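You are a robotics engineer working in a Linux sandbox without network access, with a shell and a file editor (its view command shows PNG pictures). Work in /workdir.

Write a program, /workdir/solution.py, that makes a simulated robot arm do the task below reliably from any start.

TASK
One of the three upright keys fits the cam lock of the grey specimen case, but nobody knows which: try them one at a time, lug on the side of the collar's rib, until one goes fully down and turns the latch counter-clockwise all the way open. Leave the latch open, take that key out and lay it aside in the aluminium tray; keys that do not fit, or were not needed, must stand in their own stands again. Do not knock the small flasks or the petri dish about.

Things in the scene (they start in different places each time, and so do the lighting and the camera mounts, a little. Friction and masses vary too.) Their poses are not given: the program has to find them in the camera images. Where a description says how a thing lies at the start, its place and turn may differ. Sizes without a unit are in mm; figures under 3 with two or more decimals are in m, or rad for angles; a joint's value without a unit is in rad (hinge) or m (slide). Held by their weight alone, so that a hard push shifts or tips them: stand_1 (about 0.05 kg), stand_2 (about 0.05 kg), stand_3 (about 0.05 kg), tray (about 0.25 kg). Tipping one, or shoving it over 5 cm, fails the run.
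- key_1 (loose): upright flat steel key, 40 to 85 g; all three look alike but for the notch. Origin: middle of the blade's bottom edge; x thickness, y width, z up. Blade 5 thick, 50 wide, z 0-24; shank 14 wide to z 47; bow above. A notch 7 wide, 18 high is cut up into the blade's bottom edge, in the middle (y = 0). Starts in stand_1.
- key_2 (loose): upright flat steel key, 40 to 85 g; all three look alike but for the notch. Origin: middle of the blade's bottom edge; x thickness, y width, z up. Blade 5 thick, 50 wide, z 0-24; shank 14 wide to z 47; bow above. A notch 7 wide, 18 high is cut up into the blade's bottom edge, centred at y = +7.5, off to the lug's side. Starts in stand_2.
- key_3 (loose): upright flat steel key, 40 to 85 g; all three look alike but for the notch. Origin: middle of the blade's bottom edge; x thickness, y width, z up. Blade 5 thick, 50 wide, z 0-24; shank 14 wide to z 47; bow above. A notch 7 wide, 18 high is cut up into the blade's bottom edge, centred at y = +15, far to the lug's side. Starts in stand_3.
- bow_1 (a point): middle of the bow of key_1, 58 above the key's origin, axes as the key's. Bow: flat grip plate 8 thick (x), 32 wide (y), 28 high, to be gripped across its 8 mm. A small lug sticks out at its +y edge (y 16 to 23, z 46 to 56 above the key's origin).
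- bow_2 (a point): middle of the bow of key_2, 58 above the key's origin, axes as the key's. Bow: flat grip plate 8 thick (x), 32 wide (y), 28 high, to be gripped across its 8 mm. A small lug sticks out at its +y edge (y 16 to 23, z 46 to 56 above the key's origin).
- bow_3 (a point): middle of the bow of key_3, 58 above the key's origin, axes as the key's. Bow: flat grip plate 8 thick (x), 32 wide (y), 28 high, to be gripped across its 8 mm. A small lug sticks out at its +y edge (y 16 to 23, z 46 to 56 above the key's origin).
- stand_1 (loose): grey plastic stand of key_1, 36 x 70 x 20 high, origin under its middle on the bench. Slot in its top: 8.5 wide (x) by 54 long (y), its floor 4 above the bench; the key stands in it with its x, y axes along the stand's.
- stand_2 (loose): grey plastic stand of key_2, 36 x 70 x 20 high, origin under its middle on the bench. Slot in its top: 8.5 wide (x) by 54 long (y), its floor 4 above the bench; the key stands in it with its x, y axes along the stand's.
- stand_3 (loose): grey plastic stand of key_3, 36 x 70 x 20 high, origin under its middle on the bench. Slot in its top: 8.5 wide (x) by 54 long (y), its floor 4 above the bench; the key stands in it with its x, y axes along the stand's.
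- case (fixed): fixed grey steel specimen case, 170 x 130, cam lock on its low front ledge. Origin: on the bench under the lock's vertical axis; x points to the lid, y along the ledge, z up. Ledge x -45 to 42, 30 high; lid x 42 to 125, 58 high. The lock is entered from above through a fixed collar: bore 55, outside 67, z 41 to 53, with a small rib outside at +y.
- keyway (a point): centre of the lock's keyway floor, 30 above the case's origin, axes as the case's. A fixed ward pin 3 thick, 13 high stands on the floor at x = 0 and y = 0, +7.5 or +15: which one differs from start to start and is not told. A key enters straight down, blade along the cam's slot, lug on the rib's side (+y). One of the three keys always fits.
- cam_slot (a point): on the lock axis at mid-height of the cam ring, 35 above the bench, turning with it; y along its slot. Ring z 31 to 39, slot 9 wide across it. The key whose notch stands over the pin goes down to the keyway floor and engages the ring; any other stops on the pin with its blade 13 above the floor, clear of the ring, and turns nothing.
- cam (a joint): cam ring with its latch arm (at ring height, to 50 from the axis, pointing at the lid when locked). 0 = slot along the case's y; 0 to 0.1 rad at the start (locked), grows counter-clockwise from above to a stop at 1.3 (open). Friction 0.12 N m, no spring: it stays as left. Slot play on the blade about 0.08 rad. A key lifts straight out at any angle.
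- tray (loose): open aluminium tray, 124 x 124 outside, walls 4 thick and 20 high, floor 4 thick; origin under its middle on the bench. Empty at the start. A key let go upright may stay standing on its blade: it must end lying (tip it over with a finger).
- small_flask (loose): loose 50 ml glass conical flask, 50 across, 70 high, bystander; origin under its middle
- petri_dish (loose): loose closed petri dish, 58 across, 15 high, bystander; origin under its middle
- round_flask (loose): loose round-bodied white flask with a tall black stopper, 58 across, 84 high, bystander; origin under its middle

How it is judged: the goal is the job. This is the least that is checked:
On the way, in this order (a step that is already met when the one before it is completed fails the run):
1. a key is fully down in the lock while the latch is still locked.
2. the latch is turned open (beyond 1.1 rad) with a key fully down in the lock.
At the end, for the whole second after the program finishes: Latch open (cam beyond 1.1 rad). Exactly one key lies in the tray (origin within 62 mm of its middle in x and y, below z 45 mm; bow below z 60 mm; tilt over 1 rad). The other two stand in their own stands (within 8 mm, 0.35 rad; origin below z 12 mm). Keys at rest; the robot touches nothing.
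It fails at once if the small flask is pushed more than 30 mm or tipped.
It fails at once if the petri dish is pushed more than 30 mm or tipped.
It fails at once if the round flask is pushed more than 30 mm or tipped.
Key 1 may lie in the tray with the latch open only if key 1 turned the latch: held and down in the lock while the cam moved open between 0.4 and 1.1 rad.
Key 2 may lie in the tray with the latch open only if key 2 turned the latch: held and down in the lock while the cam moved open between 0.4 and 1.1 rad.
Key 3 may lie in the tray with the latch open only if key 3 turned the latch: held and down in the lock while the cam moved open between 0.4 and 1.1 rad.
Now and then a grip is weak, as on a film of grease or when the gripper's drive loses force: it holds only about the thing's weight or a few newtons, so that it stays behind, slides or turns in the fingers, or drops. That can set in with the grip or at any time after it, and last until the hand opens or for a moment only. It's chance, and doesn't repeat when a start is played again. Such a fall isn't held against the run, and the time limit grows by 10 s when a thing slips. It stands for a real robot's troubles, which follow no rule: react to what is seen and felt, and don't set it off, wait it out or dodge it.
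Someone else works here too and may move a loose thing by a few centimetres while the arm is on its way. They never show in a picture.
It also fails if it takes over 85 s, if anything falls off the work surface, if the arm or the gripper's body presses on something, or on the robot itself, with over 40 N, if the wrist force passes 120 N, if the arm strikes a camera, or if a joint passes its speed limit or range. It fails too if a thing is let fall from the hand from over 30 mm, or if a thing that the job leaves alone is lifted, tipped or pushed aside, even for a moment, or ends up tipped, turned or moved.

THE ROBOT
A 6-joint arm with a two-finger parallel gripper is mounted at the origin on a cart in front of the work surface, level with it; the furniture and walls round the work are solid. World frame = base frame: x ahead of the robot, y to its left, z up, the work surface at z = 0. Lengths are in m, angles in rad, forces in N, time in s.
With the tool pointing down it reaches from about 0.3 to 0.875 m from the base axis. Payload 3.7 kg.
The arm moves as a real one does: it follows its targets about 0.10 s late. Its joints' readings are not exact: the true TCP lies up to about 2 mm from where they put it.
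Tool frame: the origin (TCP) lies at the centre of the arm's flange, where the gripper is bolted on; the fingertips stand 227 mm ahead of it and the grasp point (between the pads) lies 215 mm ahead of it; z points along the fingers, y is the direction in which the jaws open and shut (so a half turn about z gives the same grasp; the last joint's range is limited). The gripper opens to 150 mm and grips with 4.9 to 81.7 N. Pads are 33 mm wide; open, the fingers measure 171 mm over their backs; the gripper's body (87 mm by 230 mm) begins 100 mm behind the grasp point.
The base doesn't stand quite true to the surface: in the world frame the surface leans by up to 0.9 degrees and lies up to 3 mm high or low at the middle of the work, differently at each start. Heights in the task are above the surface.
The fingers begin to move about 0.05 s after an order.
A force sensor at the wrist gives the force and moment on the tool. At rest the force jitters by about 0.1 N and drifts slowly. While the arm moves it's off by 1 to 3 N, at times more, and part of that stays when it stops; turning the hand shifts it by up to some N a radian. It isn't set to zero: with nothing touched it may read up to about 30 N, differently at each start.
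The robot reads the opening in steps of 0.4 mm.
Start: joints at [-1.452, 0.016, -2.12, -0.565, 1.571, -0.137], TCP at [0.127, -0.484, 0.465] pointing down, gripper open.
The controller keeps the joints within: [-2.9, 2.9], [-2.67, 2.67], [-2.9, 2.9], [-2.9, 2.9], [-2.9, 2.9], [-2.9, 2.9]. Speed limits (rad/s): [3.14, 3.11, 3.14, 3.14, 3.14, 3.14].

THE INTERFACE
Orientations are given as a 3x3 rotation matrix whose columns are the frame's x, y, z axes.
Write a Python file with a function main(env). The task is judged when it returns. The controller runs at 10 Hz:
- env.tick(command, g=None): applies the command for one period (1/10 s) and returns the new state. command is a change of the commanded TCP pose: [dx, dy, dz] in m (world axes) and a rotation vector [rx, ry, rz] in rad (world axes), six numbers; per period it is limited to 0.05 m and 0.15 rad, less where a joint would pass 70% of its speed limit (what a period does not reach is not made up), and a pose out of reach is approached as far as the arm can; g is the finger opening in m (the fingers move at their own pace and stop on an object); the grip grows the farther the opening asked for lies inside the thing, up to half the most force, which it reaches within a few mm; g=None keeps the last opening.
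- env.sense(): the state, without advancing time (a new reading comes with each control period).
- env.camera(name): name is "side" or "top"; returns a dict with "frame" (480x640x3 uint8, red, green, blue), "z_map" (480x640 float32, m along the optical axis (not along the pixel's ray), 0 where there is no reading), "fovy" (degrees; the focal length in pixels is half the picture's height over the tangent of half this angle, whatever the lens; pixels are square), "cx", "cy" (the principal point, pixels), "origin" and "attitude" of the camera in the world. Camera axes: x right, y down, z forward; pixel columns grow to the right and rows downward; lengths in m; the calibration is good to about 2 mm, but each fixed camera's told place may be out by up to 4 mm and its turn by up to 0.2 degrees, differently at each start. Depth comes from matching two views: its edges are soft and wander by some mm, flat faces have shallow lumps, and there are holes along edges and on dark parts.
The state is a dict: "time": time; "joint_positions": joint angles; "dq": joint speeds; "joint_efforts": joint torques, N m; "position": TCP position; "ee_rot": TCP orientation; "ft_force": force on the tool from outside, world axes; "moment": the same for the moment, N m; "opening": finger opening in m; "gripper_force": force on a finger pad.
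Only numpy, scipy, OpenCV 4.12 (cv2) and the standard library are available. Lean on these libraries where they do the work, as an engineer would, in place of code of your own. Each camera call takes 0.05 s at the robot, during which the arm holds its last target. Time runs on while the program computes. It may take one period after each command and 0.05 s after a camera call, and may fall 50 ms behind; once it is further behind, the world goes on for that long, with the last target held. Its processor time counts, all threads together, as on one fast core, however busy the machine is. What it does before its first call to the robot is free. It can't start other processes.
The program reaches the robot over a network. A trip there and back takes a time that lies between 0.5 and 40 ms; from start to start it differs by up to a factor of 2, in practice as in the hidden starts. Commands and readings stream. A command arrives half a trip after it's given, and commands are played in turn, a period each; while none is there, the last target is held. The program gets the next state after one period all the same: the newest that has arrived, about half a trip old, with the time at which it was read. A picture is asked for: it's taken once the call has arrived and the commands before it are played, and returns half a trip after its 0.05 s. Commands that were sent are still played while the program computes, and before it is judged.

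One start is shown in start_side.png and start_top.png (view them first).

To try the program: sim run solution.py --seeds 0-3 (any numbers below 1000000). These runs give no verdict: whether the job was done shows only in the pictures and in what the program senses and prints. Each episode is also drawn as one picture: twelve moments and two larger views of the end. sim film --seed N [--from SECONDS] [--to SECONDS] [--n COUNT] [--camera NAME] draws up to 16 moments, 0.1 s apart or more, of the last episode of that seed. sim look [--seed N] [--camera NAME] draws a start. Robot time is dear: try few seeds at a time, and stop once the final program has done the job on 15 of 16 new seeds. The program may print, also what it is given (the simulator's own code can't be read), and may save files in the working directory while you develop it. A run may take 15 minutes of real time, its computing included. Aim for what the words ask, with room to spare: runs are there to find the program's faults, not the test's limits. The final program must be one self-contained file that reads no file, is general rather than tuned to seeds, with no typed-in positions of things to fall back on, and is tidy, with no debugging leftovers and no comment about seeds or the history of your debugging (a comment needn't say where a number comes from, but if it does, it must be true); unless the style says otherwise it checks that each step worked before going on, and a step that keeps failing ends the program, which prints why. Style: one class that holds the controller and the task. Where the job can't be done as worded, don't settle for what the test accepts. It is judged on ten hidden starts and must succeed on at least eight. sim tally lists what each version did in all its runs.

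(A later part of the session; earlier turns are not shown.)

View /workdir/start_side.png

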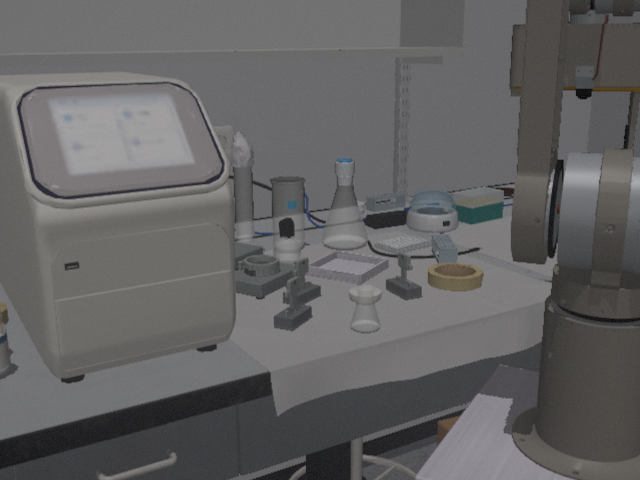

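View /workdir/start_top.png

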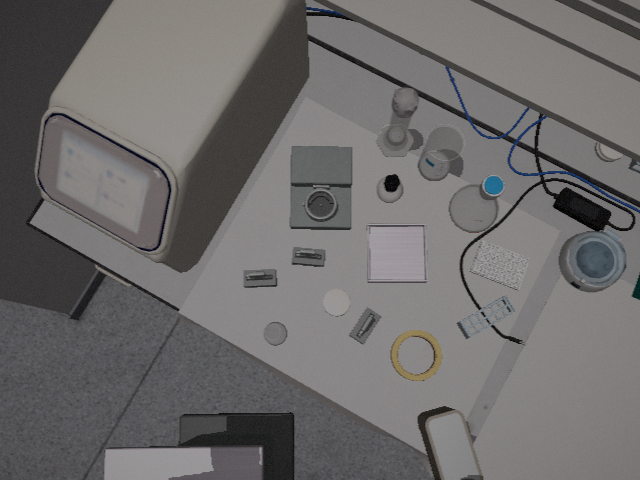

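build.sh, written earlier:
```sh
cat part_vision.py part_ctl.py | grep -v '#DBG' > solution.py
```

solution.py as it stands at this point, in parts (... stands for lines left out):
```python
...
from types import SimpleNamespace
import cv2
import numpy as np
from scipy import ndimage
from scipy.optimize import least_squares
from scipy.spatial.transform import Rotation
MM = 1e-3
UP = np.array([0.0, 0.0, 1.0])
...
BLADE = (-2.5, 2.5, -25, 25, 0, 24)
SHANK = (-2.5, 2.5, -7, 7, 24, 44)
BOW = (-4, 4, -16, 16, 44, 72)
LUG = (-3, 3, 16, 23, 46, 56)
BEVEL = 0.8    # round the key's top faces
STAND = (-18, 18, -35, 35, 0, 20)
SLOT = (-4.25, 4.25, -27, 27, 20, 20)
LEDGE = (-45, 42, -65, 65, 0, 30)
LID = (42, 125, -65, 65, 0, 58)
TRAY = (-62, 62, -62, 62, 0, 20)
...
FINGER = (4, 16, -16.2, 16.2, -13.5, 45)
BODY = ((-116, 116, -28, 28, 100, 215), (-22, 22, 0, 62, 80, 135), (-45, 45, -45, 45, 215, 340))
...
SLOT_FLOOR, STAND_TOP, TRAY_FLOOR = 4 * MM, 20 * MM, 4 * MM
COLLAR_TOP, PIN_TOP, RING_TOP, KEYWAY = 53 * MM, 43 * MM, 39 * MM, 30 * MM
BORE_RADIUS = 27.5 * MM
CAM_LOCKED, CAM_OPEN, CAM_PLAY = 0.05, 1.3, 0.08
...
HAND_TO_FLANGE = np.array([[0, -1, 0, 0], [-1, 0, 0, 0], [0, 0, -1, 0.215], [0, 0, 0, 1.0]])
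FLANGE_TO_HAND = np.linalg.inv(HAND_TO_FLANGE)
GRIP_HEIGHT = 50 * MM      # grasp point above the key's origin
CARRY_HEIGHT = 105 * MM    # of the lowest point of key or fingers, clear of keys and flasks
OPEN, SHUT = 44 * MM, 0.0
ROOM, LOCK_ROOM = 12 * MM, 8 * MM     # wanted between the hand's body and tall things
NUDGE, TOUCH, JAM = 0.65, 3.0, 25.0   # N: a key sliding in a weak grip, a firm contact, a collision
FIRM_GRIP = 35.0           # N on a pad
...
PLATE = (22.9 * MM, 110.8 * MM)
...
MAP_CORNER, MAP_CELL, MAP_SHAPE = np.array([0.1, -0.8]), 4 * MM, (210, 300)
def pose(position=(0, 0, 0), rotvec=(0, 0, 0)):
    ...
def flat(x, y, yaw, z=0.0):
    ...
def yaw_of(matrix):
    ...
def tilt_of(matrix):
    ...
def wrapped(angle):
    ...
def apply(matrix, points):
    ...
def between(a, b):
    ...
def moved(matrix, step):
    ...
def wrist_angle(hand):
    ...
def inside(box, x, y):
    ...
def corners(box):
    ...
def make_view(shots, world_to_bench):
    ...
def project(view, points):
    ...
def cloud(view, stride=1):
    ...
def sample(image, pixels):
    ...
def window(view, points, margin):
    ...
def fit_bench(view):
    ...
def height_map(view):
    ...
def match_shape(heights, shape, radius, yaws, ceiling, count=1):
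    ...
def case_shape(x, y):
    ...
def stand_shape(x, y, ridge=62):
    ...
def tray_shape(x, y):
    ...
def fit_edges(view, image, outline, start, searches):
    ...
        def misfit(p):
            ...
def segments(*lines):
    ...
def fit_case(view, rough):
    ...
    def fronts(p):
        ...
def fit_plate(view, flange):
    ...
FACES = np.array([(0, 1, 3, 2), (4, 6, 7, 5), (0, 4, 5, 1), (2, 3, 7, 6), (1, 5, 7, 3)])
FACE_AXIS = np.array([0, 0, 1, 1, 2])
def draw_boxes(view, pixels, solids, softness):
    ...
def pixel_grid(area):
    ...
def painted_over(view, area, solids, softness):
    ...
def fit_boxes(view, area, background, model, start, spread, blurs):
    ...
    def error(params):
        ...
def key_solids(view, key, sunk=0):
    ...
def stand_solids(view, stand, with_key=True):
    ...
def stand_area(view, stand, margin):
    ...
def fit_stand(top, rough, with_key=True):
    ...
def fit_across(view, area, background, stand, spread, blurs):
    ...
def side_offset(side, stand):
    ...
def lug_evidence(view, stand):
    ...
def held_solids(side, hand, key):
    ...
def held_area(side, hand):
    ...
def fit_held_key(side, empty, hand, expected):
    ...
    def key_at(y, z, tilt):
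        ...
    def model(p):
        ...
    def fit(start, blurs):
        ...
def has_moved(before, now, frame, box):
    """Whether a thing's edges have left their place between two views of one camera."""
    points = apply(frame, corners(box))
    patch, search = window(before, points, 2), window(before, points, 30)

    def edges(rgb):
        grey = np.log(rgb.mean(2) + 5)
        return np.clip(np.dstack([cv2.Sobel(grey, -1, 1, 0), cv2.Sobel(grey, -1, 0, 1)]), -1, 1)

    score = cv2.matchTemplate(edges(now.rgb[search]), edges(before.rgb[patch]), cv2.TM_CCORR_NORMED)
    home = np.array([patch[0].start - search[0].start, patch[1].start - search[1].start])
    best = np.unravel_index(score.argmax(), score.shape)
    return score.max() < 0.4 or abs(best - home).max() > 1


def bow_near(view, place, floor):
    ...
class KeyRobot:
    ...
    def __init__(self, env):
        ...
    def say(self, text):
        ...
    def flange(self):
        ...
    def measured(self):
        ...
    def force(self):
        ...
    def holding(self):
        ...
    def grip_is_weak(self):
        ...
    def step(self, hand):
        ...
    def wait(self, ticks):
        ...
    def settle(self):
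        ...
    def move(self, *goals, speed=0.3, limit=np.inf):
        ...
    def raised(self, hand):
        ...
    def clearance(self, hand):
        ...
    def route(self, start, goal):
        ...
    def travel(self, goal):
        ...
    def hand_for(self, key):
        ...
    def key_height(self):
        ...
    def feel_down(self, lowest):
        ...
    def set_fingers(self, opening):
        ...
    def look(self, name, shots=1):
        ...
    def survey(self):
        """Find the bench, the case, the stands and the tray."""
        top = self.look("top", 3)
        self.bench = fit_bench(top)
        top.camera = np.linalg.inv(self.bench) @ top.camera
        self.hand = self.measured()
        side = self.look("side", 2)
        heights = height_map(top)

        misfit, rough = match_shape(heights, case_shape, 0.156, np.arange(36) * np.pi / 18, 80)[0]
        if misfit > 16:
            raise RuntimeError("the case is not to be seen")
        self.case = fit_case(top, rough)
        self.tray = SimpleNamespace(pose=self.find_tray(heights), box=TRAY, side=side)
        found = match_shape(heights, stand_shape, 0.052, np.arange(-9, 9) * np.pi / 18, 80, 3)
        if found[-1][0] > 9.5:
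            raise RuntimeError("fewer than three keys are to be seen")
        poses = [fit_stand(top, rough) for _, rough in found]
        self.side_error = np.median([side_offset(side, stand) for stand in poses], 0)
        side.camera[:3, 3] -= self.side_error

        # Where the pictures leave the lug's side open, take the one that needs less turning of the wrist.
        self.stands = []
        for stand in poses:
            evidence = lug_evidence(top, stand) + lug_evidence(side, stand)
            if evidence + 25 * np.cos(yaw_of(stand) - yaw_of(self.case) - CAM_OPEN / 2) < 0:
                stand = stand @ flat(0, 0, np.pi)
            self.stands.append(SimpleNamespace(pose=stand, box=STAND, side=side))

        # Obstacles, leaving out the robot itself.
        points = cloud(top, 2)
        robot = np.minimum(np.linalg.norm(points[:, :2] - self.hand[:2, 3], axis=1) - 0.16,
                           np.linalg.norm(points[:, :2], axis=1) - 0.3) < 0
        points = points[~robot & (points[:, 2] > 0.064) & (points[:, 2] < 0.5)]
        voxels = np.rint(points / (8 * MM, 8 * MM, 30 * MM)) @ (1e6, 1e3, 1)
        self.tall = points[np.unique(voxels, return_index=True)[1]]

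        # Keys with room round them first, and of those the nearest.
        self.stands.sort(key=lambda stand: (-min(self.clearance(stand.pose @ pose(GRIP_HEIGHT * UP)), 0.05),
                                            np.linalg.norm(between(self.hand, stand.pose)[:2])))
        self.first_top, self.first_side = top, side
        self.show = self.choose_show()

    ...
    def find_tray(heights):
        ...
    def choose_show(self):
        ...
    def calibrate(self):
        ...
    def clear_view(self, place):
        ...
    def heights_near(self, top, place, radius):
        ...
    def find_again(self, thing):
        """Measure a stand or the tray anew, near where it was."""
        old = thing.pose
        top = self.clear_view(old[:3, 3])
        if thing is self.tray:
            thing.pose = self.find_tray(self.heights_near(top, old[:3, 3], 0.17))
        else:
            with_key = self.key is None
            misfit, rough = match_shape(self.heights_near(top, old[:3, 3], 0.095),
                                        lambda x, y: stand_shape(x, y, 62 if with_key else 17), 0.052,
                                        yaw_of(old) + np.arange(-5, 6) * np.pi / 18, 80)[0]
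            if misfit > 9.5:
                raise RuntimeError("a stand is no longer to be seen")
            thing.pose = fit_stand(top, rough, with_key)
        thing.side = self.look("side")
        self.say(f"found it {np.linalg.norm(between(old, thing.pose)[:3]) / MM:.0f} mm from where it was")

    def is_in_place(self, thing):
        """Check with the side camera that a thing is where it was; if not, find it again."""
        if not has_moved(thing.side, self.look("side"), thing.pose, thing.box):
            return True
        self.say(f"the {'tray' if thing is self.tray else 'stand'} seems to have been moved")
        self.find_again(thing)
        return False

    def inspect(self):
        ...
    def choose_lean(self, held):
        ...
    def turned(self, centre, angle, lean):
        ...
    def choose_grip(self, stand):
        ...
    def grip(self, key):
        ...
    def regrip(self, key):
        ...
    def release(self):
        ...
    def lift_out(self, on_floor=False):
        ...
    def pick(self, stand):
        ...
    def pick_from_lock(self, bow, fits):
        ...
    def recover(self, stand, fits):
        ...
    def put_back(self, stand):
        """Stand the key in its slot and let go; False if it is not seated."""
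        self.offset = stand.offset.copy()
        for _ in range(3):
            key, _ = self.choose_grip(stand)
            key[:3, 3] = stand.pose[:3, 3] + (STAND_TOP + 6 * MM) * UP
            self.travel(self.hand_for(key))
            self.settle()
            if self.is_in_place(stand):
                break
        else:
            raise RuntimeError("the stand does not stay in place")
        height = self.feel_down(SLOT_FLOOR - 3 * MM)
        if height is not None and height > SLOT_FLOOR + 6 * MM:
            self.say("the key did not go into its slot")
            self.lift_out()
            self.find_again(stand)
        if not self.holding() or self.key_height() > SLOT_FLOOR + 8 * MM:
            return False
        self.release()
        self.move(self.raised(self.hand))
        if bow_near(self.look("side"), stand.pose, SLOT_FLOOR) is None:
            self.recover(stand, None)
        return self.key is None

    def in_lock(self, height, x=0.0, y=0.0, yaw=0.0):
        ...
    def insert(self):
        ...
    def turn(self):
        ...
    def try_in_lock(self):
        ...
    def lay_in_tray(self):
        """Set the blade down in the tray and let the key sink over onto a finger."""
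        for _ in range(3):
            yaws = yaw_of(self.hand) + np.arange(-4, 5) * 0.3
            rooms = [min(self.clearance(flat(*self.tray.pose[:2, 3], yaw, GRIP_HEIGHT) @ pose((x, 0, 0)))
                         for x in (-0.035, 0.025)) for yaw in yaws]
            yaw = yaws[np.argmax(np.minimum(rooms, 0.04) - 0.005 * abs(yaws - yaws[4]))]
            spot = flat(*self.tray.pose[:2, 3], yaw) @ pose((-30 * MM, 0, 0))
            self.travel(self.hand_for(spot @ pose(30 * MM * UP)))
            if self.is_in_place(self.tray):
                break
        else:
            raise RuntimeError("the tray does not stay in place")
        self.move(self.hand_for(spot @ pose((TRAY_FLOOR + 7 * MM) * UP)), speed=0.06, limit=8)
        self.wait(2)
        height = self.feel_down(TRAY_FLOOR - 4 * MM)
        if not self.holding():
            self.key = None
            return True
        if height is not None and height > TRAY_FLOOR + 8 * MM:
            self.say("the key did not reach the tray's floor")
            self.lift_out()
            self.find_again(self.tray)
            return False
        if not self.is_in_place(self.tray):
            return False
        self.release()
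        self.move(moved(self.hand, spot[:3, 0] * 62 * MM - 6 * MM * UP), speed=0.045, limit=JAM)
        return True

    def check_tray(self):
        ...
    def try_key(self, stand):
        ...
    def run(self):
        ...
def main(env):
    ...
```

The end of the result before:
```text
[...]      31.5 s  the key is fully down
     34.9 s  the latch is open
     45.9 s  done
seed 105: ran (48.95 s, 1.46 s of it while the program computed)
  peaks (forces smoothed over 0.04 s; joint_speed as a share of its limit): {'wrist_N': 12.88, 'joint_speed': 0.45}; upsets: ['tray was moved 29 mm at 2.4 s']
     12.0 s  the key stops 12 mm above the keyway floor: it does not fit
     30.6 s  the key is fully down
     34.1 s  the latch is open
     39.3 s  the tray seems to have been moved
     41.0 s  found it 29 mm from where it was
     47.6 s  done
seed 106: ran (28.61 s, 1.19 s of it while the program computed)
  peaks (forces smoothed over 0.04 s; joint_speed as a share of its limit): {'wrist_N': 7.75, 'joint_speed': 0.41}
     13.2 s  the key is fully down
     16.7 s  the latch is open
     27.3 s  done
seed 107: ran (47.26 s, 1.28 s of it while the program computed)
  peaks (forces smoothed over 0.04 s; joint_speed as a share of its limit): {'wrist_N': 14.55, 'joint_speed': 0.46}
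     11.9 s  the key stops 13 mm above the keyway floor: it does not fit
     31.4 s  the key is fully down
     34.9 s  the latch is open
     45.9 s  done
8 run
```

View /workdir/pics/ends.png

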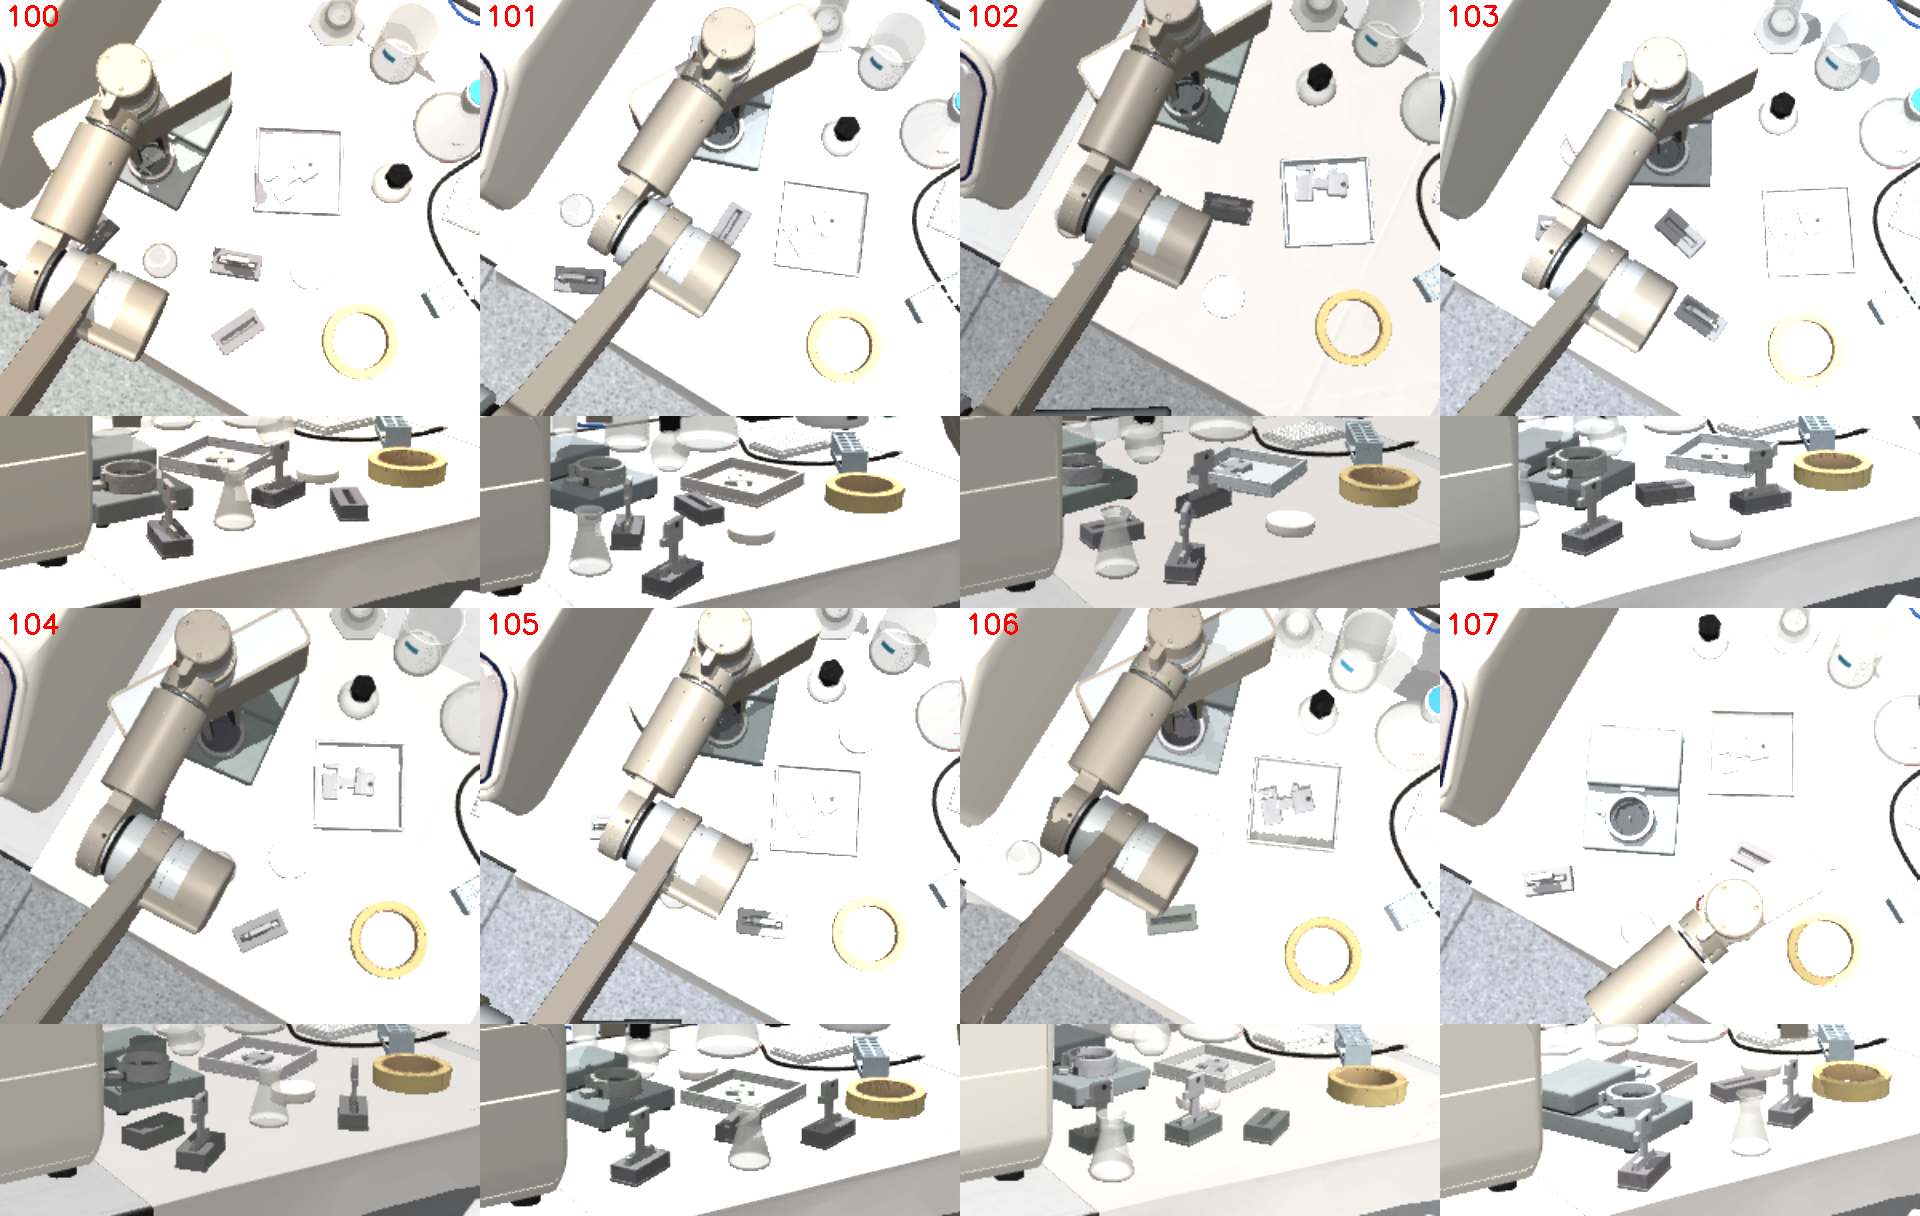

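```bash
cd /workdir; python3 - <<'E'
s=open('part_vision.py').read()
def rep(a,b):
    global s
    assert a in s,a
    s=s.replace(a,b)
rep('''    score = cv2.matchTemplate(edges(now.rgb[search]), edges(before.rgb[patch]), cv2.TM_CCORR_NORMED)
''','''    # Only the thing's own pixels count, less those behind something else unless too few are left.
    depth = before.depth[patch]
    own = draw_boxes(before, pixel_grid(patch), [(frame, box, 0)], 4)[-1].reshape(depth.shape) < 0.99
    nearest = ((points - before.camera[:3, 3]) @ before.camera[:3, 2]).min()
    free = own & ~ndimage.binary_dilation(depth < nearest - 0.02, iterations=2)
    mask = (free if free.sum() > 0.3 * own.sum() else own).astype(np.float32)
    score = cv2.matchTemplate(edges(now.rgb[search]), edges(before.rgb[patch]), cv2.TM_CCORR_NORMED, mask=mask)
''')
rep("depth < nearest - 0.02,","(depth > 0) & (depth < nearest - 0.02),")
open('part_vision.py','w').write(s)
s=open('part_ctl.py').read()
rep("SimpleNamespace(pose=self.find_tray","SimpleNamespace(name=\"tray\", pose=self.find_tray")
rep("SimpleNamespace(pose=stand,","SimpleNamespace(name=\"stand\", pose=stand,")
rep('''f"found it {np.linalg.norm(between(old, thing.pose)[:3]) / MM:.0f} mm from where it was"''','''f"the {thing.name} is {np.linalg.norm(between(old, thing.pose)[:3]) / MM:.0f} mm from where it was"''')
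rep('''{'tray' if thing is self.tray else 'stand'}''','{thing.name}')
rep('''onto a finger."""
''','''onto a finger."""
        self.find_again(self.tray)
''')
rep('''            self.lift_out()
            self.find_again(self.tray)
''','''            self.lift_out()
''')
open('part_ctl.py','w').write(s)
E
sh build.sh; awk 'length>120' solution.py; sed 's/    return score.max() < 0.4 or.*/    return score[tuple(home)],score.max(),abs(best-home).max()/' solution.py > work.py
cat > t11.py <<'E'
exec(open('t10.py').read().split('for k in')[0])
for k in [0]+list(range(4,22)):
    try: t,p,N=run(k)
    except Exception as e: continue
    r=KeyRobot(E(p[:5])); r.survey(); V=[]
    for x in p[5:]:
        if x[0]=='side': v=make_view([x[1]],np.linalg.inv(r.bench)); V.append(v)
    tr=np.array([has_moved(r.first_side,v,r.tray.pose,TRAY) for v in V])
    st=np.array([has_moved(r.first_side,v,s.pose,STAND) for v in V for s in r.stands])
    print(k,'tray last',tr[-1],'min',tr[:,0].min().round(2),'stands min',st[:,0].min().round(2),'maxshift',st[:,2].max())
E
python3 t11.py
```

```text
0 tray last [0.62 0.62 0.  ] min 0.62 stands min 0.57 maxshift 1.0
4 tray last [0.76 0.76 0.  ] min 0.72 stands min 0.78 maxshift 0.0
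5 tray last [0.78 0.78 0.  ] min 0.75 stands min 0.77 maxshift 0.0
6 tray last [0.79 0.79 0.  ] min 0.79 stands min 0.73 maxshift 0.0
7 tray last [0.78 0.78 0.  ] min 0.66 stands min 0.72 maxshift 0.0
8 tray last [0.11 0.61 7.  ] min 0.03 stands min 0.64 maxshift 0.0
9 tray last [ 0.19  0.54 10.  ] min 0.15 stands min 0.81 maxshift 0.0
10 tray last [0.67 0.67 0.  ] min 0.67 stands min 0.83 maxshift 0.0
11 tray last [0.83 0.83 0.  ] min 0.51 stands min 0.66 maxshift 1.0
12 tray last [0.84 0.84 0.  ] min 0.65 stands min 0.73 maxshift 1.0
13 tray last [-0.04  0.56 13.  ] min -0.07 stands min 0.68 maxshift 0.0
14 tray last [0.65 0.65 0.  ] min 0.61 stands min 0.52 maxshift 0.0
15 tray last [0.83 0.83 0.  ] min 0.62 stands min 0.62 maxshift 0.0
16 tray last [0.3  0.65 7.  ] min 0.3 stands min 0.67 maxshift 0.0
17 tray last [0.82 0.82 0.  ] min 0.61 stands min 0.6 maxshift 1.0
18 tray last [ 0.07  0.53 18.  ] min -0.01 stands min 0.57 maxshift 0.0
19 tray last [0.66 0.66 0.  ] min 0.66 stands min 0.52 maxshift 0.0
20 tray last [0.07 0.62 6.  ] min 0.02 stands min 0.66 maxshift 0.0
21 tray last [0.82 0.82 0.  ] min 0.55 stands min 0.77 maxshift 0.0
```

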